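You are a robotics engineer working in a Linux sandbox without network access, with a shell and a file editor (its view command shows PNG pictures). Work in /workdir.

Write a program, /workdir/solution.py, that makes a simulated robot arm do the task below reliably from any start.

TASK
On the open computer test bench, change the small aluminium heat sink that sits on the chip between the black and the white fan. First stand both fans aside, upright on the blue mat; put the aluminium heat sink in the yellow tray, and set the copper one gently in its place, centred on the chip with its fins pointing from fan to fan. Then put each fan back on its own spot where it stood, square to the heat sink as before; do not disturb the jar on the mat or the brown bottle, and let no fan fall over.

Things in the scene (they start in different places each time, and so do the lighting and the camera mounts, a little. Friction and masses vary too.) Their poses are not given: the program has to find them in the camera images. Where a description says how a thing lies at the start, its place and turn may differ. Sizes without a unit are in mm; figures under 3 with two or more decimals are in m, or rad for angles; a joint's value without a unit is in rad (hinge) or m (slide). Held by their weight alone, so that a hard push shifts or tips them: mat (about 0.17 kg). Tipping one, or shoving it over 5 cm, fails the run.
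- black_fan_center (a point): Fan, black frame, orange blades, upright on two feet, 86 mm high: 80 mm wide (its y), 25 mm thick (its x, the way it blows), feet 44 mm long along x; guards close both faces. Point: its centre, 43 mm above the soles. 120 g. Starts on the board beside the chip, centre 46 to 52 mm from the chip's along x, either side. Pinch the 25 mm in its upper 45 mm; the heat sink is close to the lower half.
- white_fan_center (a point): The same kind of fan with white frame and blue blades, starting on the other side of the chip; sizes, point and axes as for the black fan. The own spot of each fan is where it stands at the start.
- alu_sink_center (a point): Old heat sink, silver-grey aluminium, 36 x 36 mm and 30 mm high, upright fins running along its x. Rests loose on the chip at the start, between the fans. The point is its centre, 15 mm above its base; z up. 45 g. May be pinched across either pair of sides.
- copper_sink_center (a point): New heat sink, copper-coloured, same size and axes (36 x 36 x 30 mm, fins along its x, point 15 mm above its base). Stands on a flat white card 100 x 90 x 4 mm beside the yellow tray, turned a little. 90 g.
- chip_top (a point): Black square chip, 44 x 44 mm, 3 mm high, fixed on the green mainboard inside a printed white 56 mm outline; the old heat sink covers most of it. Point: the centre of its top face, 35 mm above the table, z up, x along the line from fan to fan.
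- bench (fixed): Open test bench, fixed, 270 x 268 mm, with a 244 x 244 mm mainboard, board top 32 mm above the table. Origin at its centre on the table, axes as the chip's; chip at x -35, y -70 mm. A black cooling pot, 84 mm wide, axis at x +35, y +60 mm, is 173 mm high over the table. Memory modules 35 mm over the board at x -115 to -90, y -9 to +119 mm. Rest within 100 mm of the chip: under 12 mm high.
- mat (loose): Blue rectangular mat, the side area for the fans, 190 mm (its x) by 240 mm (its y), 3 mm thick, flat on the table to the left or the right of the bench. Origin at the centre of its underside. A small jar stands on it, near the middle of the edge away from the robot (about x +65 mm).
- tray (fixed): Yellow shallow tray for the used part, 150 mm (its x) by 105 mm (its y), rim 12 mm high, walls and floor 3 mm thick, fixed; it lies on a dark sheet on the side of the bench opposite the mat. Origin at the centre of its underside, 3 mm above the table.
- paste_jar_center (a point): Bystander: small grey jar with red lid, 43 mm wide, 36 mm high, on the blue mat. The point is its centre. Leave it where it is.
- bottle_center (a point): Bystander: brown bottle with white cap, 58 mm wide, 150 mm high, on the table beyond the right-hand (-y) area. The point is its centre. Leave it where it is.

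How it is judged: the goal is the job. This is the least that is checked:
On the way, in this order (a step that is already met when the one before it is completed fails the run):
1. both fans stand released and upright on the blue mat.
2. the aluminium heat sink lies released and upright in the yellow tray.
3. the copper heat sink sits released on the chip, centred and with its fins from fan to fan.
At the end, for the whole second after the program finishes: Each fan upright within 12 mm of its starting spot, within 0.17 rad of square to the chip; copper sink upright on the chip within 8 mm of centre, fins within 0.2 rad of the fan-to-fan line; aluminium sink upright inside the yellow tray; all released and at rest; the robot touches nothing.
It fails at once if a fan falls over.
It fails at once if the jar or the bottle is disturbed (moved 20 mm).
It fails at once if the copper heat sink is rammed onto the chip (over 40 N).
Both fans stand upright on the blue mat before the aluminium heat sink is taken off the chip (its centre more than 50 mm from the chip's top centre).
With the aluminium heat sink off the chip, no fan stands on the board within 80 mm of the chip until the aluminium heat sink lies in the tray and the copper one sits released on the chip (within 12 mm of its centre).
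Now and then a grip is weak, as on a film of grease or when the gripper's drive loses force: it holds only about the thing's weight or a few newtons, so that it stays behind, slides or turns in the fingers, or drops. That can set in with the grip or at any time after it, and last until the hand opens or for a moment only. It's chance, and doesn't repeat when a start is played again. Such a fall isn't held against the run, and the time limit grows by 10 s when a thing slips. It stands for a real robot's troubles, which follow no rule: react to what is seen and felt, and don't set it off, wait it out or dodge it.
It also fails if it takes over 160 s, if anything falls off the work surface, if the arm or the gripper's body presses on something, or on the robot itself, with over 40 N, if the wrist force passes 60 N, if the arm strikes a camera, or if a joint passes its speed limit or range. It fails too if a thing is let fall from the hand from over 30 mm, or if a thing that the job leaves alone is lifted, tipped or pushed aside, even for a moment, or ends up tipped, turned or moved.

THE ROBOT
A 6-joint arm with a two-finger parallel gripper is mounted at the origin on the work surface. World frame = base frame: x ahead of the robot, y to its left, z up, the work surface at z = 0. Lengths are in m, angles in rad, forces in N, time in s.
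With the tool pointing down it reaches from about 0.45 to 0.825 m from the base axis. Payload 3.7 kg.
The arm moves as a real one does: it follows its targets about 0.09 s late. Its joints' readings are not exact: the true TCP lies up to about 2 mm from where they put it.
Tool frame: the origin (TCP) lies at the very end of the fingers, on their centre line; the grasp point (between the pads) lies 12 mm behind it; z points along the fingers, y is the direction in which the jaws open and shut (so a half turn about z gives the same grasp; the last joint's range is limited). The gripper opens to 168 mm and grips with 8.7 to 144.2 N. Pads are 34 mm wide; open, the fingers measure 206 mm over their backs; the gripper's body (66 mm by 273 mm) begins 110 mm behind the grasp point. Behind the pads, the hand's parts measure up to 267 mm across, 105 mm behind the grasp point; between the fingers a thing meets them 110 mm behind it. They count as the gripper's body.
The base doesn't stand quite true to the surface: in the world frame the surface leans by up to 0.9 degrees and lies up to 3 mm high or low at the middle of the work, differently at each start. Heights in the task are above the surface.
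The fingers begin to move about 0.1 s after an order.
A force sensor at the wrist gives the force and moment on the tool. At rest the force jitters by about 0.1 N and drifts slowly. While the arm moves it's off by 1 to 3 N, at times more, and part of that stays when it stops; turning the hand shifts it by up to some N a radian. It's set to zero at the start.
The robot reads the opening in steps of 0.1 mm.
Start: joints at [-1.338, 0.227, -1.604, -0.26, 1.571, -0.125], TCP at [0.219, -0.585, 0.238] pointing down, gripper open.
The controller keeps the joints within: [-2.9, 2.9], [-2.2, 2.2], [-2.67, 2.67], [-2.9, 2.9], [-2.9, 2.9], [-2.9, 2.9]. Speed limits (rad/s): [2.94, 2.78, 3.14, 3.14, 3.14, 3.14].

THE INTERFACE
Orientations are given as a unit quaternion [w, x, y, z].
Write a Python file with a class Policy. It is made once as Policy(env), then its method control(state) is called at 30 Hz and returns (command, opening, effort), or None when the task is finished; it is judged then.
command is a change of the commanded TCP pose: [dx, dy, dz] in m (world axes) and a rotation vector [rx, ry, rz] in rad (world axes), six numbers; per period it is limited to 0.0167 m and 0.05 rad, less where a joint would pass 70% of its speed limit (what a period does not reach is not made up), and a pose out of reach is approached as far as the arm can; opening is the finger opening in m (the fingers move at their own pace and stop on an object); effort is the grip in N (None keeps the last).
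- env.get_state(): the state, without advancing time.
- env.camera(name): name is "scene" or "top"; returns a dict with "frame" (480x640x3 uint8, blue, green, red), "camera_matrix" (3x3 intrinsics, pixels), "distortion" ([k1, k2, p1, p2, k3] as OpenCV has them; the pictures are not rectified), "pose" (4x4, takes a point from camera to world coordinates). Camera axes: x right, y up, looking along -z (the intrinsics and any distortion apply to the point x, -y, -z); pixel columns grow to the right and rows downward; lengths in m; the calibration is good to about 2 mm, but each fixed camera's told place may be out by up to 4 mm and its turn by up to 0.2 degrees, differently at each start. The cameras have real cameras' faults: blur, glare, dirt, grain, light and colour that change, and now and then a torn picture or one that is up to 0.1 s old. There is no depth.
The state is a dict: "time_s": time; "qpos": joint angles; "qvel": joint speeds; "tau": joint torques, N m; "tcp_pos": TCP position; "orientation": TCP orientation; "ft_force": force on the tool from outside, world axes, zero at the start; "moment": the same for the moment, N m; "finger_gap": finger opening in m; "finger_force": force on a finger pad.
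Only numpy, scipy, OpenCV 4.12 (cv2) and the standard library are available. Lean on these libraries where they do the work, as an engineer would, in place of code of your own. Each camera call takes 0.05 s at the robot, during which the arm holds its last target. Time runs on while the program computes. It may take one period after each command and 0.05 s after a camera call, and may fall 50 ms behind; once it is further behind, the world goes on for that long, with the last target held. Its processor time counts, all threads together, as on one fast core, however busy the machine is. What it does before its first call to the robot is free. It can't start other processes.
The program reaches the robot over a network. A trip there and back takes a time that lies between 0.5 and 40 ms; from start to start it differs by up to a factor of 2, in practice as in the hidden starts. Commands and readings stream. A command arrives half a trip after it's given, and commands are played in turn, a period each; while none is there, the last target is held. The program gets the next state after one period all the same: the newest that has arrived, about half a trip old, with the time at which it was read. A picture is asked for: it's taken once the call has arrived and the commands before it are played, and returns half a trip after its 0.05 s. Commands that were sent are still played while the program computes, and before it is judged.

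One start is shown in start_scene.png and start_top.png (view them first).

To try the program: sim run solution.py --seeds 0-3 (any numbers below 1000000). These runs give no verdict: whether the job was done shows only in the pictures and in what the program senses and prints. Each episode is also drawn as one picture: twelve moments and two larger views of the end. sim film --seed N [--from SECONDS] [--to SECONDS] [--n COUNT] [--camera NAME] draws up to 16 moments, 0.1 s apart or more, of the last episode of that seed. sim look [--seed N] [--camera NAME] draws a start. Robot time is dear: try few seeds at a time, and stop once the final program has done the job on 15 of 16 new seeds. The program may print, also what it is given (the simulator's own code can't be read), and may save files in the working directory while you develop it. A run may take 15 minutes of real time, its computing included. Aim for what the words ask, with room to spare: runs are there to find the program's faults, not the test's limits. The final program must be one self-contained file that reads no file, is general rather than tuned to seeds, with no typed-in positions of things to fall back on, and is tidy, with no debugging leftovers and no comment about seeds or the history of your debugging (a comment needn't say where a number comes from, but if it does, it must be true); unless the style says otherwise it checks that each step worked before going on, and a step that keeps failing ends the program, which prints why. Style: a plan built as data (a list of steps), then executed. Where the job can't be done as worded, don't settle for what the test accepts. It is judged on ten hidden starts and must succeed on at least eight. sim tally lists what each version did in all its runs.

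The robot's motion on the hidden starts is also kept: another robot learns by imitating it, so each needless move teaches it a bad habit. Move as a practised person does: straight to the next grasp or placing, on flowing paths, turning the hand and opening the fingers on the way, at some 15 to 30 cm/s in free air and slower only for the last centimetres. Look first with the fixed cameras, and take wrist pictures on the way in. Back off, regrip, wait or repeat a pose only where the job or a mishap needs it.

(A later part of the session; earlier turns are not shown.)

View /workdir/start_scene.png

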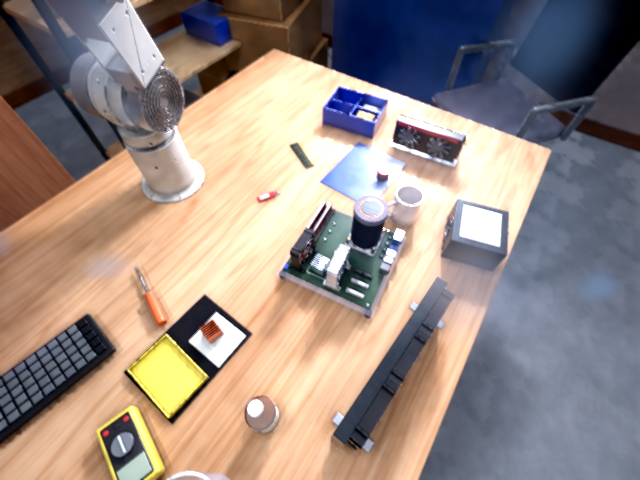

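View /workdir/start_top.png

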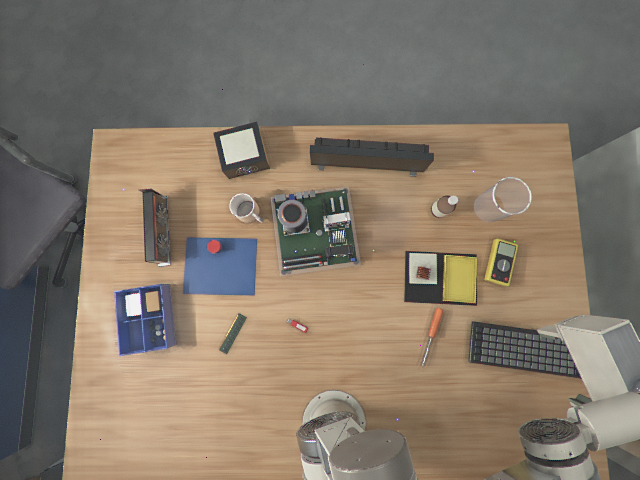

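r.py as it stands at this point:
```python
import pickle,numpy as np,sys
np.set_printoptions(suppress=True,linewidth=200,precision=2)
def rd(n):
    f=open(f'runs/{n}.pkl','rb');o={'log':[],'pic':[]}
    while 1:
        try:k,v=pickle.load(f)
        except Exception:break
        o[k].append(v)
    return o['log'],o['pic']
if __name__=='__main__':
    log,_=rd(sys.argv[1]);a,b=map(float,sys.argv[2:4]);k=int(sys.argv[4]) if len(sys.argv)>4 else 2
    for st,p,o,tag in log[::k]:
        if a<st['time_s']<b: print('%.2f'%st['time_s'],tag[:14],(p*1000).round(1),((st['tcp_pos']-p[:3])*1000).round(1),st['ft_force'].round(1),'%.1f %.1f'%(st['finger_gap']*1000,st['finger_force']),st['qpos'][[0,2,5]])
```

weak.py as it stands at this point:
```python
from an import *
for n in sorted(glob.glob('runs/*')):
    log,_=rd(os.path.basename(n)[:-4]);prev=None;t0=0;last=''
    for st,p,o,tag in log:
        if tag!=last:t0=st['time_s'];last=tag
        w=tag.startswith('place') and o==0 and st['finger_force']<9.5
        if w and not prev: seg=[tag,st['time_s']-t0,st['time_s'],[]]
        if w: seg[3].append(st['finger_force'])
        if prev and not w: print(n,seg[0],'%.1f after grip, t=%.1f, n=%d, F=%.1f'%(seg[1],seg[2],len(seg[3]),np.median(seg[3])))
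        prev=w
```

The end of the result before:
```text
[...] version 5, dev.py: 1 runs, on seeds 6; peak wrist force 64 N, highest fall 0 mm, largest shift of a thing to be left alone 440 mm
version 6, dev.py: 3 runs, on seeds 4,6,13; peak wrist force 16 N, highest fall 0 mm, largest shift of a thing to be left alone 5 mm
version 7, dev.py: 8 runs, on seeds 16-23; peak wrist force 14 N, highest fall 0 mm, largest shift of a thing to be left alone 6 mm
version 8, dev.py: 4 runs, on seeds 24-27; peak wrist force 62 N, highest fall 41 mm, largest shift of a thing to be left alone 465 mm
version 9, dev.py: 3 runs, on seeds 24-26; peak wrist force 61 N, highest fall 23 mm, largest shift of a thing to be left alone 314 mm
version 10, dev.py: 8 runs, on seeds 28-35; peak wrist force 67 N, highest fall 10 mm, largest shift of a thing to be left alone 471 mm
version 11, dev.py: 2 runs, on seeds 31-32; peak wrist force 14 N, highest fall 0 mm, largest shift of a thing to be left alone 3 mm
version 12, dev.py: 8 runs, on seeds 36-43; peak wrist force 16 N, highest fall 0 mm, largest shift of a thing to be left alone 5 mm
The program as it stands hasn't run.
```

```bash
cd /workdir && python3 r.py 0.41796 22.8 25.0 1 | head -80; echo; python3 r.py 0.42476 24.4 25.4 1; python3 weak.py
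```

```bash
cd /workdir && cat t3.py | head -40; cat > q41.py <<'E'
from r import *
from t3 import *
log,pics=rd('0.41011')
P=[(tag,st['time_s'],Picture(sh),Arm(st).pose) for tag,st,sh in pics]
S=Scene(P[0][2])
print(S.chip,[f.pose for f in S.fans],[f.colour for f in S.fans])
row=[]
for tag,t,v,h in P:
    print(tag,t,h)
    v=v.exposed_like(S.first) if t>1 else v
    for f in S.fans:
        g=np.r_[f.pose[:2],S.chip[2]]
        q,r=f.fit(v,g,BOARD_Z)
        print('   ',f.name,to_local(g,q[:2])*1000,wrap(q[2]-g[2]),r,f.likeness(v.colours(f.top_patch(q,BOARD_Z)).mean((0,1))),hidden_by_arm(v.eye,h,to_world(g,corners(*f.size[:2],f.top)),.005).any())
    if t<1 or t>35:
        im,o=crop(v,np.r_[S.chip[:2],.1],45,4)
        for f in S.fans: box(im,v,o,f.pose,f.size,f.top,4)
        row.append(im)
cv2.imwrite('pics/a.png',mos(row,3))
E
python3 q41.py
```

```text
22.83 pick copper si [  581.5  -323.2    14.1 -2932.4] [0.5 0.  0.6] [-0.1  0.  -0. ] 63.9 0.0 [-0.62 -1.72  0.74]
22.87 pick copper si [  581.5  -323.2    14.1 -2932.4] [0.5 0.  0.6] [-0.1  0.3 -0.1] 62.9 0.0 [-0.62 -1.72  0.74]
23.18 place copper s [  581.5  -323.2    14.2 -2932.4] [ 0.4 -0.1  0.6] [ 0.1 -0.   0.5] 36.1 11.0 [-0.62 -1.72  0.74]
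23.21 place copper s [  581.5  -323.2    14.6 -2932.4] [ 0.4 -0.1  0.2] [0.3 0.  0.7] 36.1 11.0 [-0.62 -1.72  0.74]
23.24 place copper s [  581.5  -323.2    15.2 -2932.4] [ 0.4 -0.1 -0.4] [0.2 0.  0.8] 36.1 11.0 [-0.62 -1.72  0.74]
23.27 place copper s [  581.6  -323.2    15.3 -2932.4] [ 0.4 -0.1 -0.5] [ 0.3  0.3 -0.2] 36.0 7.9 [-0.62 -1.72  0.74]
23.31 place copper s [  581.6  -323.2    15.6 -2932.3] [ 0.3 -0.1 -0.9] [ 0.6 -0.2  0.3] 36.0 6.4 [-0.62 -1.72  0.74]
23.34 place copper s [  581.6  -323.2    15.9 -2932.3] [ 0.3 -0.  -1.1] [ 0.4  0.2 -1. ] 36.0 6.0 [-0.62 -1.72  0.74]
23.38 place copper s [  581.7  -323.2    16.  -2932.3] [ 0.2 -0.  -1.1] [ 0.4  0.2 -0.9] 36.0 6.0 [-0.62 -1.72  0.74]
23.41 place copper s [  581.7  -323.2    16.2 -2932.2] [ 0.1  0.1 -1.1] [ 0.3  0.1 -0.7] 36.0 6.0 [-0.62 -1.72  0.74]
23.44 place copper s [  581.7  -323.3    16.3 -2932.2] [-0.   0.1 -0.9] [ 0.2  0.1 -0.6] 36.0 6.0 [-0.62 -1.72  0.74]
23.48 place copper s [  581.8  -323.3    16.4 -2932.2] [-0.1  0.2 -0.8] [ 0.3  0.1 -0.4] 36.0 6.0 [-0.62 -1.72  0.74]
23.51 place copper s [  581.8  -323.3    16.4 -2932.1] [-0.2  0.2 -0.5] [ 0.1  0.1 -0.3] 36.0 6.0 [-0.62 -1.72  0.74]
23.54 place copper s [  581.9  -323.3    16.2 -2932.1] [-0.2  0.2 -0.1] [ 0.1 -0.1 -0.4] 36.0 6.0 [-0.62 -1.72  0.74]
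23.57 place copper s [  581.9  -323.3    15.9 -2932.1] [-0.3  0.3  0.2] [ 0.2 -0.1 -0.3] 36.0 6.0 [-0.62 -1.72  0.74]
23.61 place copper s [  581.9  -323.3    15.6 -2932. ] [-0.4  0.3  0.5] [-0.   0.3 -0.3] 36.0 6.0 [-0.62 -1.72  0.74]
23.64 place copper s [  582.   -323.3    15.3 -2932. ] [-0.5  0.3  0.8] [ 0.2  0.2 -0.3] 36.0 6.0 [-0.62 -1.72  0.74]
23.68 place copper s [  582.   -323.3    15.1 -2932. ] [-0.4  0.3  1.1] [-0.2  0.3 -0.7] 36.0 6.0 [-0.62 -1.72  0.74]
23.71 place copper s [  582.   -323.3    15.1 -2932. ] [-0.4  0.2  1.2] [-0.1  0.3 -0.2] 36.0 6.0 [-0.62 -1.72  0.74]
23.74 place copper s [  582.   -323.3    15.  -2932. ] [-0.3  0.2  1.2] [-0.3  0.4  0.7] 36.0 6.0 [-0.62 -1.72  0.74]
23.77 place copper s [  582.   -323.3    15.  -2932. ] [-0.3  0.1  1.1] [-0.8  0.3  0.9] 36.0 6.0 [-0.62 -1.72  0.74]
23.81 place copper s [  582.   -323.3    15.  -2932. ] [-0.2  0.   0.9] [-0.7  0.3  0.7] 36.0 6.0 [-0.62 -1.72  0.74]
23.84 place copper s [  582.   -323.3    14.9 -2932. ] [-0.2 -0.   0.7] [-0.5  0.3  0.3] 36.0 6.0 [-0.62 -1.72  0.74]
23.88 place copper s [  582.   -323.3    14.9 -2932. ] [-0.2 -0.   0.6] [-0.5  0.1  0.2] 36.0 6.0 [-0.62 -1.72  0.74]
23.91 place copper s [  582.   -323.3    14.8 -2932. ] [-0.2 -0.   0.4] [-0.4 -0.   0.3] 36.0 6.0 [-0.62 -1.72  0.74]
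23.94 place copper s [  582.   -323.3    14.8 -2932. ] [-0.2 -0.   0.3] [-0.4  0.4  0.2] 36.0 6.0 [-0.62 -1.72  0.74]
23.98 place copper s [  582.   -323.3    14.8 -2932. ] [-0.2 -0.   0.3] [-0.8  0.2  0.4] 36.0 6.0 [-0.62 -1.72  0.74]
24.01 place copper s [  582.   -323.3    14.8 -2932. ] [-0.2 -0.   0.2] [-0.6  0.2  0.3] 36.0 6.0 [-0.62 -1.72  0.74]
24.04 place copper s [  582.   -323.3    14.8 -2932. ] [-0.1 -0.1  0.2] [-0.5  0.3  0.3] 36.0 6.0 [-0.62 -1.72  0.74]
24.07 place copper s [  582.   -323.3    15.  -2932. ] [-0.1 -0.1 -0. ] [-0.4  0.3  0.3] 36.0 6.0 [-0.62 -1.72  0.74]
24.11 place copper s [  582.   -323.3    15.  -2932. ] [-0.1 -0.1 -0. ] [-0.4  0.3  0.4] 36.0 6.0 [-0.62 -1.72  0.74]
24.14 place copper s [  582.   -323.3    15.  -2932. ] [-0.1 -0.1 -0. ] [-0.4  0.4  0.4] 36.0 6.0 [-0.62 -1.72  0.74]
24.18 place copper s [  582.   -323.3    15.  -2932. ] [-0.1 -0.1 -0. ] [-0.6  0.4  0.3] 36.0 6.0 [-0.62 -1.72  0.74]
24.21 place copper s [  582.   -323.3    15.  -2932. ] [-0.1 -0.1 -0. ] [-0.4  0.4 -0.1] 36.0 6.0 [-0.62 -1.72  0.74]
24.24 place copper s [  582.   -323.3    15.  -2932. ] [-0.1 -0.1 -0. ] [ 0.   0.1 -0.1] 37.1 0.0 [-0.62 -1.72  0.74]
24.27 pick copper si [  582.   -323.3    15.  -2932. ] [-0.  -0.1  0. ] [-0.  0.  0.] 40.3 0.0 [-0.62 -1.72  0.74]
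24.31 pick copper si [  582.   -323.3    14.9 -2932. ] [-0.  -0.2  0.1] [-0.   0.3 -0. ] 44.5 0.0 [-0.62 -1.72  0.74]
24.34 pick copper si [  582.   -323.3    14.9 -2932. ] [-0.  -0.2  0.1] [-0.   0.1 -0.1] 49.2 0.0 [-0.62 -1.72  0.74]
24.38 pick copper si [  582.   -323.2    14.8 -2932. ] [ 0.  -0.2  0.2] [-0.  -0.  -0.1] 54.1 0.0 [-0.62 -1.72  0.74]
24.41 pick copper si [  581.9  -323.2    14.7 -2932. ] [ 0.  -0.3  0.3] [-0.2  0.1 -0.2] 58.9 0.0 [-0.62 -1.72  0.74]
24.44 pick copper si [  581.9  -323.1    14.6 -2932. ] [ 0.  -0.3  0.4] [-0.1  0.2  0.1] 61.5 0.0 [-0.62 -1.72  0.74]
24.48 pick copper si [  581.9  -323.1    14.6 -2932. ] [ 0.  -0.4  0.4] [-0.1  0.  -0.1] 62.8 0.0 [-0.62 -1.72  0.74]
24.51 pick copper si [  581.9  -323.     14.5 -2932. ] [ 0.1 -0.4  0.5] [-0.1  0.1 -0.4] 63.4 0.0 [-0.62 -1.72  0.74]
24.54 pick copper si [  581.9  -323.     14.4 -2932. ] [ 0.1 -0.5  0.7] [ 0.1  0.1 -0.4] 63.7 0.0 [-0.62 -1.72  0.74]
24.57 pick copper si [  581.9  -323.     14.3 -2932. ] [ 0.2 -0.6  0.8] [0.2 0.  0.2] 63.8 0.0 [-0.62 -1.72  0.74]
24.61 pick copper si [  581.9  -322.9    14.2 -2932. ] [ 0.3 -0.7  0.9] [0.1 0.3 0. ] 63.9 0.0 [-0.62 -1.72  0.74]
24.64 pick copper si [  581.9  -322.9    14.2 -2932. ] [ 0.3 -0.7  1. ] [ 0.1  0.1 -0.1] 63.9 0.0 [-0.62 -1.72  0.74]
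24.68 pick copper si [  581.9  -322.9    14.2 -2932. ] [ 0.4 -0.8  1. ] [-0.2  0.3 -0.3] 63.9 0.0 [-0.62 -1.72  0.74]
24.71 pick copper si [  581.9  -322.9    14.1 -2932. ] [ 0.4 -0.8  0.9] [-0.1  0.3 -0.3] 63.9 0.0 [-0.62 -1.72  0.74]
24.74 pick copper si [  581.9  -322.9    14.1 -2932. ] [ 0.4 -0.8  0.9] [-0.1  0.1 -0.4] 63.9 0.0 [-0.62 -1.72  0.74]
24.77 pick copper si [  581.9  -322.9    14.1 -2932. ] [ 0.4 -0.8  0.8] [-0.2  0.1 -0.4] 63.9 0.0 [-0.62 -1.72  0.74]
24.81 pick copper si [  581.9  -322.9    14.1 -2932. ] [ 0.4 -0.8  0.8] [-0.1 -0.  -0.3] 63.9 0.0 [-0.62 -1.72  0.74]
24.84 pick copper si [  581.9  -322.9    14.1 -2932. ] [ 0.4 -0.8  0.7] [ 0.1  0.1 -0.3] 63.9 0.0 [-0.62 -1.72  0.74]
24.88 pick copper si [  581.9  -322.9    14.1 -2932. ] [ 0.4 -0.8  0.6] [-0.   0.2 -0.3] 63.9 0.0 [-0.62 -1.72  0.74]
24.91 pick copper si [  581.9  -322.9    14.1 -2932. ] [ 0.3 -0.7  0.6] [-0.1 -0.  -0.5] 63.9 0.0 [-0.62 -1.72  0.74]
24.94 pick copper si [  581.9  -322.9    14.1 -2932. ] [ 0.2 -0.7  0.5] [-0.1  0.1 -0.2] 62.9 0.0 [-0.62 -1.72  0.74]

24.43 place copper s [  539.9     4.5    95.  -2970.4] [-11.4  34.6   2.3] [ 0.5 -1.7 -0.5] 36.0 11.0 [-0.07 -2.17  1.29]
24.46 place copper s [  543.1    -3.8    95.  -2980. ] [-12.1  34.4   2.4] [ 0.  -0.9 -0.5] 36.0 11.0 [-0.09 -2.16  1.28]
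24.49 place copper s [  546.5   -12.1    95.  -2989.6] [-12.7  34.2   2.4] [ 0.3 -0.7 -1.2] 36.0 11.0 [-0.1  -2.15  1.27]
24.52 place copper s [  550.    -20.4    95.  -2999.2] [-13.3  33.9   2.5] [ 0.5  0.8 -1.3] 36.0 11.0 [-0.12 -2.14  1.27]
24.56 place copper s [  553.6   -28.6    95.  -3008.8] [-13.8  33.7   2.5] [ 0.4 -0.  -0.1] 36.0 11.0 [-0.13 -2.13  1.26]
24.59 place copper s [  557.2   -36.7    94.9 -3018.2] [-14.2  33.4   2.6] [ 0.1 -1.   0.8] 36.0 11.0 [-0.15 -2.12  1.26]
24.62 place copper s [  560.8   -44.5    94.6 -3027.3] [-14.4  32.8   2.9] [ 1.  -0.2 -0.7] 36.0 11.0 [-0.16 -2.11  1.25]
24.66 place copper s [  564.1   -51.8    94.  -3035.8] [-14.3  31.8   3.5] [-0.1  1.  -1.9] 36.0 7.8 [-0.18 -2.1   1.25]
24.69 place copper s [  567.1   -58.5    93.1 -3043.6] [-13.7  30.3   4.4] [ 2.9  0.9 -0.2] 36.0 6.7 [-0.19 -2.09  1.25]
24.73 place copper s [  569.8   -64.3    91.7 -3050.5] [-12.8  28.    5.7] [ 0.1 -0.2  0.6] 36.0 6.5 [-0.2  -2.07  1.24]
24.76 place copper s [  572.1   -69.4    90.  -3056.4] [-11.5  25.2   7.1] [ 0.9  0.7 -1.9] 35.8 60.0 [-0.22 -2.06  1.24]
24.79 place copper s [  574.    -73.6    88.1 -3061.4] [-10.   21.9   8.5] [ 2.4 -1.7 -0.8] 35.8 60.0 [-0.23 -2.04  1.24]
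24.82 place copper s [  575.6   -77.1    86.2 -3065.4] [-8.4 18.4  9.7] [ 2.1 -0.7 -0.6] 35.8 60.0 [-0.24 -2.03  1.23]
24.86 place copper s [  576.7   -79.7    84.2 -3068.5] [-7.  14.7 10.2] [-0.4 -0.6  1.1] 35.8 60.0 [-0.25 -2.02  1.23]
24.89 place copper s [  577.6   -81.5    82.2 -3070.6] [-5.7 11.2 10.3] [-1.1 -2.4  0.2] 35.8 60.0 [-0.26 -2.01  1.23]
24.93 place copper s [  578.    -82.6    80.3 -3071.9] [-4.4  7.8 10.1] [ 0.3 -1.4 -1. ] 35.8 60.0 [-0.26 -2.01  1.23]
24.96 place copper s [  578.3   -83.1    78.6 -3072.5] [-3.2  4.8  9.5] [ 0.2 -0.3 -2.1] 35.8 60.0 [-0.27 -2.    1.23]
24.99 place copper s [  578.4   -83.4    77.2 -3072.8] [-2.2  2.3  8.5] [-0.1 -2.2 -0.3] 35.8 60.0 [-0.27 -2.    1.23]
25.02 place copper s [  578.4   -83.4    76.2 -3072.8] [-1.6  0.6  7. ] [-0.2 -2.3 -1.1] 35.8 60.0 [-0.28 -2.    1.23]
25.06 place copper s [  578.4   -83.4    75.5 -3072.8] [-1.2 -0.3  5.3] [-0.3 -1.8 -2. ] 35.8 60.0 [-0.28 -1.99  1.23]
25.09 place copper s [  578.4   -83.4    75.1 -3072.8] [-1.1 -0.6  3.6] [ 0.4 -0.3 -3.2] 35.8 60.0 [-0.28 -1.99  1.23]
25.12 place copper s [  578.4   -83.4    74.9 -3072.8] [-0.8 -0.7  2.5] [ 0.3 -0.6 -2.3] 35.8 60.0 [-0.28 -1.99  1.23]
25.16 place copper s [  578.4   -83.4    74.6 -3072.8] [-0.4 -0.6  1.8] [-0.1 -0.4 -1.4] 35.8 60.0 [-0.28 -1.99  1.23]
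25.19 place copper s [  578.4   -83.4    74.3 -3072.8] [-0.2 -0.5  1.6] [ 0.1 -0.3 -1.5] 35.8 60.0 [-0.28 -1.99  1.23]
25.23 place copper s [  578.4   -83.4    73.9 -3072.8] [-0.  -0.4  1.9] [ 0.3 -0.2 -1.2] 35.8 60.0 [-0.28 -2.    1.23]
25.26 place copper s [  578.4   -83.4    73.4 -3072.8] [ 0.2 -0.3  2.4] [ 0.2 -0.5 -1. ] 35.8 60.0 [-0.28 -2.    1.22]
25.29 place copper s [  578.4   -83.4    72.8 -3072.8] [ 0.4 -0.3  3.2] [ 0.4 -0.5 -0.7] 35.8 60.0 [-0.28 -2.    1.22]
25.32 place copper s [  578.4   -83.4    72.1 -3072.8] [ 0.7 -0.3  4. ] [ 0.3 -0.2 -0.2] 35.8 60.0 [-0.28 -2.    1.22]
25.36 place copper s [  578.4   -83.4    71.4 -3072.8] [ 0.9 -0.3  4.7] [ 0.4 -0.  -0.1] 35.8 60.0 [-0.28 -2.    1.22]
25.39 place copper s [  578.4   -83.4    70.6 -3072.8] [ 1.  -0.3  5.2] [ 0.4 -0.1  0.2] 35.8 60.0 [-0.28 -2.    1.22]
runs/0.41796.pkl place copper sink to the chip 0.1 after grip, t=23.3, n=24, F=6.0
runs/0.42476.pkl place copper sink to the chip 2.3 after grip, t=24.7, n=3, F=6.7
```

```text
from v import load,mos
from solution import *
import time,sys
L=[]
def box(im,v,o,po,sz,z,k):
    cv2.polylines(im,[(((v.pixels(to_world(po,corners(sz[0],sz[1],z)))-o+.5)*k-.5)*16).astype(np.int32)],True,(255,0,255),1,cv2.LINE_AA,4)
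def crop(v,P,h,k):
    o=v.pixels(P).round().astype(int)-h
    return cv2.resize(v.image[o[1]:o[1]+2*h,o[0]:o[0]+2*h],None,fx=k,fy=k,interpolation=cv2.INTER_CUBIC).clip(0,255).astype(np.uint8),o
if __name__=='__main__':
  for s in range(16):
    t=time.process_time();v=Picture(load(s)['top']);S=Scene(v);P=make_plan(S);t=time.process_time()-t
    print(s,S.bench.round(4),'%.2f'%t,len(P),[round(float(x.fit(v,x.pose,x.floor)[1]),1) for x in S.things],(to_local(S.chip,S.alu.pose[:2])*1000).round(1),round(S.alu.pose[2]-S.chip[2],2),S.copper.pose.round(3),'room',round(S.body_room(S.copper.pose),3),round(S.body_room(P[2].pose),3),round(P[2].pose[2]-S.tray[2],2),round(S.body_room(S.chip),3))
    im,o=crop(v,np.r_[S.chip[:2],.1],30,4)
    for x in S.things[:3]: box(im,v,o,x.pose,x.size,x.top,4)
    L.append(im);x=S.copper;im,o=crop(v,np.r_[x.pose[:2],.03],15,8);box(im,v,o,x.pose,x.size,x.top,8);box(im,v,o,x.pose,(.05,0),x.top,8);L.append(im)
  cv2.imwrite('pics/b.png',mos(L,8))
  import pickle
  log,pics=pickle.load(open('data/run0.pkl','rb'))
  S=Scene(Picture([pics[0][2]]*3))
  for k in (1,3,5,2,4,6):
    a=Arm(pics[k][1]);t=time.process_time();S.calibrate(Picture([pics[k][2]]*3),a.pose);print(S.camera_error*1000,len(S.sightings),time.process_time()-t)
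[ 0.55 -0.04  0.11] [array([ 0.5 , -0.04,  0.05]), array([ 0.6 , -0.04,  0.13])] [array([179.64, 183.73, 185.58], dtype=float32), array([69.01, 68.92, 69.03], dtype=float32)]
 0.3917 [ 0.22 -0.58  0.24 -2.78]
    near fan [ 0.12 -0.02] -0.06323519483024698 3.381817934642049 0.9999968 False
    far fan [ 0.06 -0.04] 0.019130176183127512 1.8476754476211679 0.9999999 False
pick near fan to the mat 4.2833 [ 0.5  -0.04  0.08 -3.09]
    near fan [6.59 6.51] -0.010545428240740673 0.795123996203223 0.7630086 True
    far fan [-7.69 -6.21] -0.07645776883040645 0.442808302068174 0.6377009 True
pick far fan to the mat 13.2667 [ 0.6  -0.04  0.08 -3.01]
    near fan [2. 6.] -0.040000000000000036 0.038798349611527554 0.8224845 True
    far fan [ 0.55 -1.53] 0.093588027792596 0.5534958108480483 0.5111301 True
pick aluminium sink to the tray 20.1083 [ 0.55 -0.04  0.05 -3.01]
    near fan [ 7.47 -4.71] -0.10246896632908609 0.283373289489325 0.82894045 True
    far fan [ 2.35 -4.38] 0.02783880760046742 0.1993257930605606 0.5558617 True
pick copper sink to the chip 25.5917 [ 0.44 -0.22  0.02 -3.99]
    near fan [ 0.76 -2.09] -0.011807603642737474 1.4344676151020415 0.2452684 False
    far fan [6.44 1.36] 0.017071864736043052 1.3507179819222865 0.52590007 False
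pick far fan to its own spot 31.275 [ 0.45  0.29  0.05 -3.07]
    near fan [ 0.7  -2.04] 0.0022906217849794075 1.5344597878698125 0.24914339 False
    far fan [6.23 1.71] 0.025713899026236886 1.3388720809167727 0.53830636 False
pick near fan to its own spot 38.6583 [ 0.45  0.4   0.05 -3.07]
    near fan [ 0.98 -2.54] -0.004182147718420293 1.3453069902399306 0.26358536 False
    far fan [0.9  0.78] -0.1261480015380776 1.6801612482109538 0.97961515 False
pick near fan to its own spot 40.7083 [ 0.46  0.32  0.15 -3.03]
    near fan [ 0.68 -2.24] -0.018449360184444208 1.364952856644425 0.24268357 False
    far fan [0.89 0.6 ] -0.12033155470821644 1.7317310975369915 0.99138707 False
pick far fan to its own spot 45.0667 [ 0.6  -0.04  0.08 -3.16]
    near fan [6.51 5.13] 0.007971697102194808 0.015112293108237664 0.8243719 True
    far fan [ 2.05 -0.41] 0.1529707557276836 0.8493052859687851 0.5130941 True
pick near fan to its own spot 51.0167 [ 0.45  0.4   0.05 -3.07]
    near fan [ 0.9  -2.41] -0.011542727623456761 1.3683572860363793 0.2640946 False
    far fan [ 1.92 -0.49] -0.019515993867381454 1.5063511692466423 0.9852815 False
place near fan to its own spot 56.525 [ 0.5  -0.13  0.15 -3.03]
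    near fan [ 1.34 -2.11] 0.02612857001794411 3.186344984340246 0.9906839 False
    far fan [ 1.56 -1.52] -0.04938334501442765 1.4387987533093523 0.991819 False
```

View /workdir/pics/a.png

```bash
cd /workdir && python3 r.py 0.41011 30.9 36.2 3; python3 r.py 0.41011 12.8 14.2 2;  python3 r.py 0.41011 44.6 46 2
```

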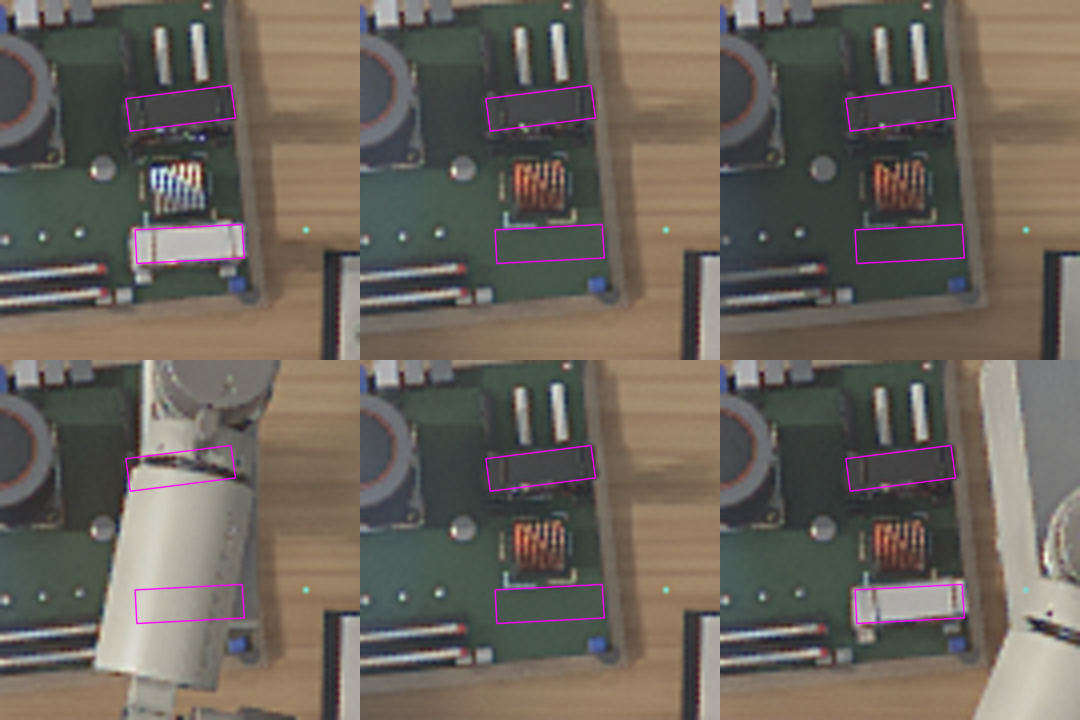

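```text
30.99 pick far fan t [  453.2   288.1    48.4 -3072.7] [ 0.3 -0.1  1.5] [-0.4 -0.5  0.3] 53.1 0.0 [ 0.42 -2.18  1.92]
31.34 place far fan  [  453.2   288.1    48.8 -3072.7] [ 0.4 -0.3  1.1] [-0.2 -0.1  0.2] 24.9 11.0 [ 0.42 -2.18  1.92]
31.44 place far fan  [  453.2   288.1    52.1 -3072.7] [ 0.4 -0.3 -2.2] [-0.1  0.   0.1] 24.9 11.0 [ 0.42 -2.18  1.92]
31.54 place far fan  [  453.2   288.1    60.1 -3072.7] [ -0.7  -0.8 -10.1] [-0.8  0.2 -2. ] 24.9 11.0 [ 0.42 -2.18  1.92]
31.64 place far fan  [  453.2   288.1    72.8 -3072.7] [ -2.2  -1.5 -18.7] [-0.  -0.4 -3. ] 24.9 11.0 [ 0.42 -2.18  1.92]
31.74 place far fan  [  453.2   288.1    88.4 -3072.7] [ -1.6  -1.3 -23.1] [-0.1 -1.4 -2.6] 24.9 11.0 [ 0.42 -2.17  1.92]
31.84 place far fan  [  453.2   288.    104.3 -3072.6] [ -0.9  -0.9 -23.5] [ 0.5 -0.7 -2.1] 24.9 11.0 [ 0.42 -2.15  1.92]
31.94 place far fan  [  453.8   285.    118.6 -3072.3] [ -0.8   2.4 -20.6] [-1.9  0.1 -2.3] 24.9 11.0 [ 0.42 -2.14  1.92]
32.04 place far fan  [  455.6   275.1   128.8 -3071.3] [ -2.   11.6 -14.7] [-2.2  1.  -0. ] 24.9 11.0 [ 0.42 -2.12  1.92]
32.14 place far fan  [  458.9   257.2   134.5 -3069.5] [-4.1 23.9 -7.6] [-0.6  0.7  1. ] 24.9 11.0 [ 0.41 -2.11  1.91]
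32.24 place far fan  [  463.4   232.8   136.5 -3067. ] [-5.4 34.8 -0.9] [-0.9  1.6  0.7] 24.9 11.0 [ 0.38 -2.12  1.88]
32.34 place far fan  [  468.2   206.3   137.3 -3064.2] [-6.  39.7  2. ] [-1.  -0.  -0.6] 24.9 11.0 [ 0.34 -2.13  1.84]
32.44 place far fan  [  473.1   179.7   138.  -3061.5] [-6.3 39.6  1.9] [ 0.5 -1.1 -2.2] 24.9 11.0 [ 0.29 -2.15  1.78]
32.54 place far fan  [  478.    153.2   138.8 -3058.8] [-6.2 38.8  1.6] [ 0.7 -1.6 -2.7] 24.9 11.0 [ 0.23 -2.17  1.73]
32.64 place far fan  [  482.8   126.6   139.5 -3056.1] [-6.1 38.5  1.6] [ 0.7 -1.4 -0.4] 24.9 11.0 [ 0.18 -2.19  1.67]
32.74 place far fan  [  487.7   100.1   140.2 -3053.3] [-6.1 38.5  1.6] [ 0.3  0.1 -2.8] 24.9 11.0 [ 0.12 -2.19  1.61]
32.84 place far fan  [  493.     73.8   141.  -3050.6] [-6.5 38.2  1.7] [-0.8  0.6 -0.4] 24.9 11.0 [ 0.07 -2.2   1.56]
32.94 place far fan  [  501.2    49.3   141.7 -3047.9] [-9.9 36.   1.5] [-0.7 -0.4 -1.6] 24.9 11.0 [ 0.02 -2.2   1.5 ]
33.04 place far fan  [  514.3    28.    142.5 -3045.1] [-17.1  31.6   1.6] [-0.8  0.3 -0.1] 24.9 11.0 [-0.04 -2.19  1.44]
33.14 place far fan  [  532.5     9.8   143.2 -3042.4] [-24.1  26.6   2.8] [-1.5 -0.8  0. ] 24.9 11.0 [-0.08 -2.17  1.4 ]
33.24 place far fan  [  553.8    -6.4   143.9 -3039.7] [-29.6  22.9   3.1] [-2.8 -0.2 -2.5] 24.9 11.0 [-0.12 -2.12  1.36]
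33.34 place far fan  [  574.4   -21.5   143.8 -3037.1] [-30.4  21.    3.4] [ 0.3 -0.6 -2.4] 24.9 11.0 [-0.14 -2.05  1.33]
33.44 place far fan  [  590.4   -33.1   140.  -3035.1] [-25.1  17.2   6.7] [ 2.1 -0.2 -0.7] 24.9 11.0 [-0.17 -1.98  1.3 ]
33.54 place far fan  [  599.9   -40.    131.3 -3033.9] [-15.8  10.6  13.1] [ 1.5 -1.3 -0.3] 24.9 11.0 [-0.18 -1.92  1.29]
33.64 place far fan  [  603.2   -42.4   118.3 -3033.5] [-6.9  3.7 19.2] [ 0.7 -1.9 -0.2] 24.9 11.0 [-0.19 -1.88  1.27]
33.74 place far fan  [  603.5   -42.6   104.8 -3033.5] [-1.  -0.6 21.7] [ 0.3  0.4 -2.2] 24.9 11.0 [-0.2  -1.88  1.27]
33.84 place far fan  [  603.5   -42.6    94.7 -3033.5] [ 0.8 -1.5 18.6] [-0.2  0.1 -0.4] 24.9 11.0 [-0.2  -1.89  1.26]
33.94 place far fan  [  603.5   -42.6    89.  -3033.5] [ 0.1 -1.3 11.8] [-0.5 -0.5 -2. ] 24.9 11.0 [-0.2  -1.9   1.26]
34.04 place far fan  [  603.5   -42.6    86.8 -3033.5] [-0.2 -1.2  5.8] [-0.9 -0.2 -2.2] 24.9 11.0 [-0.2  -1.91  1.26]
34.14 place far fan  [  603.5   -42.6    85.9 -3033.5] [-0.1 -1.2  2.9] [-0.1 -0.2 -1.8] 24.9 11.0 [-0.2  -1.91  1.26]
34.24 place far fan  [  603.5   -42.6    85.1 -3033.5] [ 0.5 -1.1  3.1] [-0.5 -0.1 -1.5] 24.9 11.0 [-0.2  -1.91  1.26]
34.34 place far fan  [  603.5   -42.6    84.3 -3033.5] [ 0.8 -0.9  3.6] [-0.2 -0.3 -0.8] 24.9 11.0 [-0.2  -1.91  1.26]
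34.44 place far fan  [  603.5   -42.6    83.5 -3033.5] [ 0.7 -0.8  3.3] [ 0.2 -0.6 -1.4] 24.9 11.0 [-0.2  -1.91  1.26]
34.54 place far fan  [  603.5   -42.6    82.7 -3033.5] [ 0.3 -0.7  2.7] [ 0.  -0.5 -1.6] 24.9 11.0 [-0.2  -1.91  1.26]
34.64 place far fan  [  603.5   -42.6    81.9 -3033.5] [ 0.2 -0.6  2.3] [-0.2 -0.2 -1.4] 24.9 11.0 [-0.2  -1.91  1.26]
34.74 place far fan  [  603.5   -42.6    83.9 -3033.5] [ 0.7 -0.7 -0. ] [-2.1 -0.2  7.7] 24.9 11.0 [-0.2  -1.92  1.26]
34.84 place far fan  [  603.5   -42.6    83.9 -3033.5] [ 0.  -0.6 -0. ] [-0.6 -0.7 -0.3] 26.7 0.0 [-0.2  -1.92  1.26]
34.94 pick near fan  [  603.5   -42.6    85.  -3033.5] [-0.2 -0.5 -0.8] [-0.2 -0.3  0.3] 39.4 0.0 [-0.2  -1.92  1.26]
35.04 pick near fan  [  603.5   -42.6    89.8 -3033.5] [-0.6 -0.4 -5.6] [ 0.  -0.4 -0.8] 50.9 0.0 [-0.2  -1.91  1.26]
35.14 pick near fan  [  603.5   -42.6    99.4 -3033.5] [ -1.2  -0.3 -13.2] [-0.1 -0.1 -1.9] 52.8 0.0 [-0.2  -1.91  1.26]
35.24 pick near fan  [  603.5   -42.6   113.3 -3033.5] [ -1.1  -0.2 -19.8] [ 0.3 -1.4 -0.3] 52.9 0.0 [-0.2  -1.91  1.26]
35.34 pick near fan  [  603.    -42.3   128.8 -3033.5] [ -0.1  -0.7 -22.3] [-1.5 -0.5 -2.3] 52.9 0.0 [-0.2  -1.89  1.26]
35.44 pick near fan  [  598.7   -39.1   141.5 -3033.9] [  4.7  -3.9 -18.7] [-0.9 -0.7  0.7] 53.1 0.0 [-0.2  -1.88  1.26]
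35.54 pick near fan  [  588.1   -31.4   149.2 -3035. ] [ 14.  -10.5 -11. ] [-0.7 -0.9  1.4] 53.1 0.0 [-0.2  -1.86  1.26]
35.64 pick near fan  [  571.    -19.    151.9 -3036.6] [ 24.7 -18.   -2.7] [ 3.2 -1.5  1. ] 53.1 0.0 [-0.19 -1.88  1.27]
35.74 pick near fan  [  549.9    -3.6   151.5 -3038.7] [ 31.7 -23.2   2.5] [ 2.3 -1.6  3.7] 53.1 0.0 [-0.18 -1.92  1.29]
35.84 pick near fan  [  528.8    12.7   150.5 -3040.8] [ 32.3 -25.    3.6] [-0.8 -1.1  0.2] 53.1 0.0 [-0.16 -1.98  1.31]
35.94 pick near fan  [  511.3    31.2   149.6 -3042.9] [ 28.  -27.2   3.8] [-0.7 -0.9  0.2] 53.1 0.0 [-0.14 -2.06  1.33]
36.04 pick near fan  [  499.1    52.9   148.6 -3045.1] [ 20.8 -31.5   4.6] [-2.6 -1.8  0.1] 53.1 0.0 [-0.11 -2.12  1.36]
36.14 pick near fan  [  492.1    77.7   147.6 -3047.2] [ 13.5 -36.4   5.6] [-3.4 -2.3 -1.5] 53.1 0.0 [-0.07 -2.16  1.4 ]
12.85 pick far fan t [  604.1   -42.1    82.1 -3011.8] [ 0.1 -0.8  2.2] [ 0.1 -0.  -1.6] 53.1 0.0 [-0.2  -1.91  1.24]
12.92 pick far fan t [  604.1   -42.1    82.1 -3011.8] [ 0.2 -0.7  1.4] [-0.1 -0.4 -0.8] 53.1 0.0 [-0.2  -1.91  1.24]
12.98 pick far fan t [  604.1   -42.1    82.1 -3011.8] [ 0.5 -0.7  1.5] [ 0.1 -0.4 -0.1] 53.1 0.0 [-0.2  -1.91  1.24]
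13.30 place far fan  [  604.1   -42.1    82.2 -3011.8] [ 0.4 -0.5  1.4] [-0.3 -0.4  0.4] 24.9 11.0 [-0.2  -1.91  1.24]
13.37 place far fan  [  604.1   -42.1    83.2 -3011.8] [ 0.4 -0.5  0.4] [-0.3 -0.4  0.8] 24.9 11.0 [-0.2  -1.91  1.24]
13.43 place far fan  [  604.1   -42.1    85.9 -3011.8] [ 0.4 -0.5 -2.2] [-0.2 -0.3  0.7] 24.9 11.0 [-0.2  -1.91  1.24]
13.50 place far fan  [  604.1   -42.1    90.7 -3011.8] [ 0.1 -0.5 -7. ] [ 1.2 -0.7  1.2] 24.9 11.0 [-0.2  -1.91  1.24]
13.57 place far fan  [  604.1   -42.1    97.6 -3011.8] [ -1.4  -0.2 -13.4] [-0.1 -0.6 -2.7] 24.9 11.0 [-0.2  -1.91  1.24]
13.63 place far fan  [  604.1   -42.1   106.6 -3011.8] [ -2.1  -0.1 -18.9] [-0.8 -0.1 -2.4] 24.9 11.0 [-0.2  -1.91  1.24]
13.70 place far fan  [  604.1   -42.1   116.8 -3011.8] [ -1.7  -0.1 -22.1] [ 0.9 -0.2 -1. ] 24.9 11.0 [-0.2  -1.9   1.24]
13.77 place far fan  [  603.5   -41.7   127.  -3012. ] [ -0.5  -0.6 -22.9] [ 1.8 -0.5 -0.2] 24.9 11.0 [-0.2  -1.89  1.24]
13.83 place far fan  [  601.3   -40.1   136.  -3012.4] [  2.1  -2.3 -21.1] [ 1.6 -1.3 -0.8] 24.9 11.0 [-0.2  -1.88  1.24]
13.90 place far fan  [  596.4   -36.6   142.8 -3013.3] [  7.2  -5.7 -16.7] [ 0.7 -1.2  0.1] 24.9 11.0 [-0.2  -1.87  1.24]
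13.97 place far fan  [  588.5   -31.    147.3 -3014.8] [ 13.8 -10.3 -11.3] [ 0.3 -2.7  1. ] 24.9 11.0 [-0.2  -1.87  1.24]
14.03 place far fan  [  577.7   -23.3   149.5 -3016.9] [ 21.  -15.3  -5.6] [ 0.8 -1.7 -0.4] 24.9 11.0 [-0.19 -1.87  1.25]
14.10 place far fan  [  564.5   -13.9   149.8 -3019.5] [ 27.5 -19.9  -0.7] [ 2.4 -2.1  0.1] 24.9 11.0 [-0.19 -1.89  1.26]
14.17 place far fan  [  550.1    -3.6   149.2 -3022.3] [ 31.5 -22.9   2.3] [ 1.9 -1.7  1.5] 24.9 11.0 [-0.18 -1.92  1.27]
44.65 pick far fan t [  604.4   -41.6    82.2 -3161.5] [ 0.  -0.5  0.9] [-0.1 -0.4 -0.3] 53.1 0.0 [-0.2  -1.91  1.39]
44.72 pick far fan t [  604.4   -41.6    82.2 -3161.5] [ 0.1 -0.5  0.9] [ 0.3 -0.4 -0.1] 53.1 0.0 [-0.2  -1.91  1.39]
44.78 pick far fan t [  604.4   -41.6    82.2 -3161.5] [ 0.1 -0.5  0.9] [ 0.1 -0.4 -0.1] 53.1 0.0 [-0.2  -1.91  1.39]
45.10 place far fan  [  604.4   -41.6    82.3 -3161.5] [ 0.1 -0.5  0.8] [-0.1 -0.6  0.3] 24.9 11.0 [-0.2  -1.91  1.39]
45.17 place far fan  [  604.4   -41.6    83.2 -3161.5] [ 0.1 -0.5 -0.1] [-0.1 -0.4  0.1] 24.9 11.0 [-0.2  -1.91  1.39]
45.23 place far fan  [  604.4   -41.6    85.9 -3161.5] [ 0.1 -0.5 -2.8] [-0.2 -0.3  0.1] 24.9 11.0 [-0.2  -1.91  1.39]
45.30 place far fan  [  604.4   -41.6    90.7 -3161.5] [-0.3 -0.4 -7.6] [0.7 0.  0. ] 24.9 11.0 [-0.2  -1.91  1.39]
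45.37 place far fan  [  604.4   -41.6    97.6 -3161.5] [ -1.6  -0.2 -13.7] [-0.9 -0.4 -3.8] 24.9 11.0 [-0.2  -1.91  1.39]
45.43 place far fan  [  604.4   -41.6   106.6 -3161.5] [ -2.   -0.1 -18.9] [-1.  -0.7 -3.5] 24.9 11.0 [-0.2  -1.91  1.39]
45.50 place far fan  [  604.4   -41.6   116.8 -3161.5] [ -1.5  -0.2 -22. ] [-0.2  0.  -1.2] 24.9 11.0 [-0.2  -1.9   1.39]
45.57 place far fan  [  604.3   -41.6   127.  -3158.6] [ -0.9  -0.3 -22.7] [ 0.3  0.6 -0.3] 24.9 11.0 [-0.2  -1.89  1.39]
45.63 place far fan  [  604.3   -41.7   135.3 -3147.1] [ -0.4  -0.2 -20.3] [ 0.3  0.6 -0.9] 24.9 11.0 [-0.2  -1.88  1.39]
45.70 place far fan  [  604.1   -41.9   140.4 -3126. ] [  0.3  -0.2 -14.2] [-1.1 -0.2 -0. ] 24.9 11.0 [-0.2  -1.87  1.39]
45.77 place far fan  [  604.    -42.1   141.6 -3100.6] [ 1.1 -0.1 -5.3] [-0.2  0.9 -1.1] 24.9 11.0 [-0.2  -1.86  1.38]
45.83 place far fan  [  603.8   -42.4   138.5 -3075. ] [1.9 0.  4.9] [-1.5  0.2  1.7] 24.9 11.0 [-0.2  -1.85  1.36]
45.90 place far fan  [  603.7   -42.6   131.8 -3052.3] [ 2.3  0.2 14.3] [-0.2 -0.9  1.7] 24.9 11.0 [-0.2  -1.85  1.34]
45.97 place far fan  [  603.6   -42.7   122.7 -3038.2] [ 2.5  0.3 22.1] [0.2 0.7 0.8] 24.9 11.0 [-0.2  -1.85  1.31]
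```

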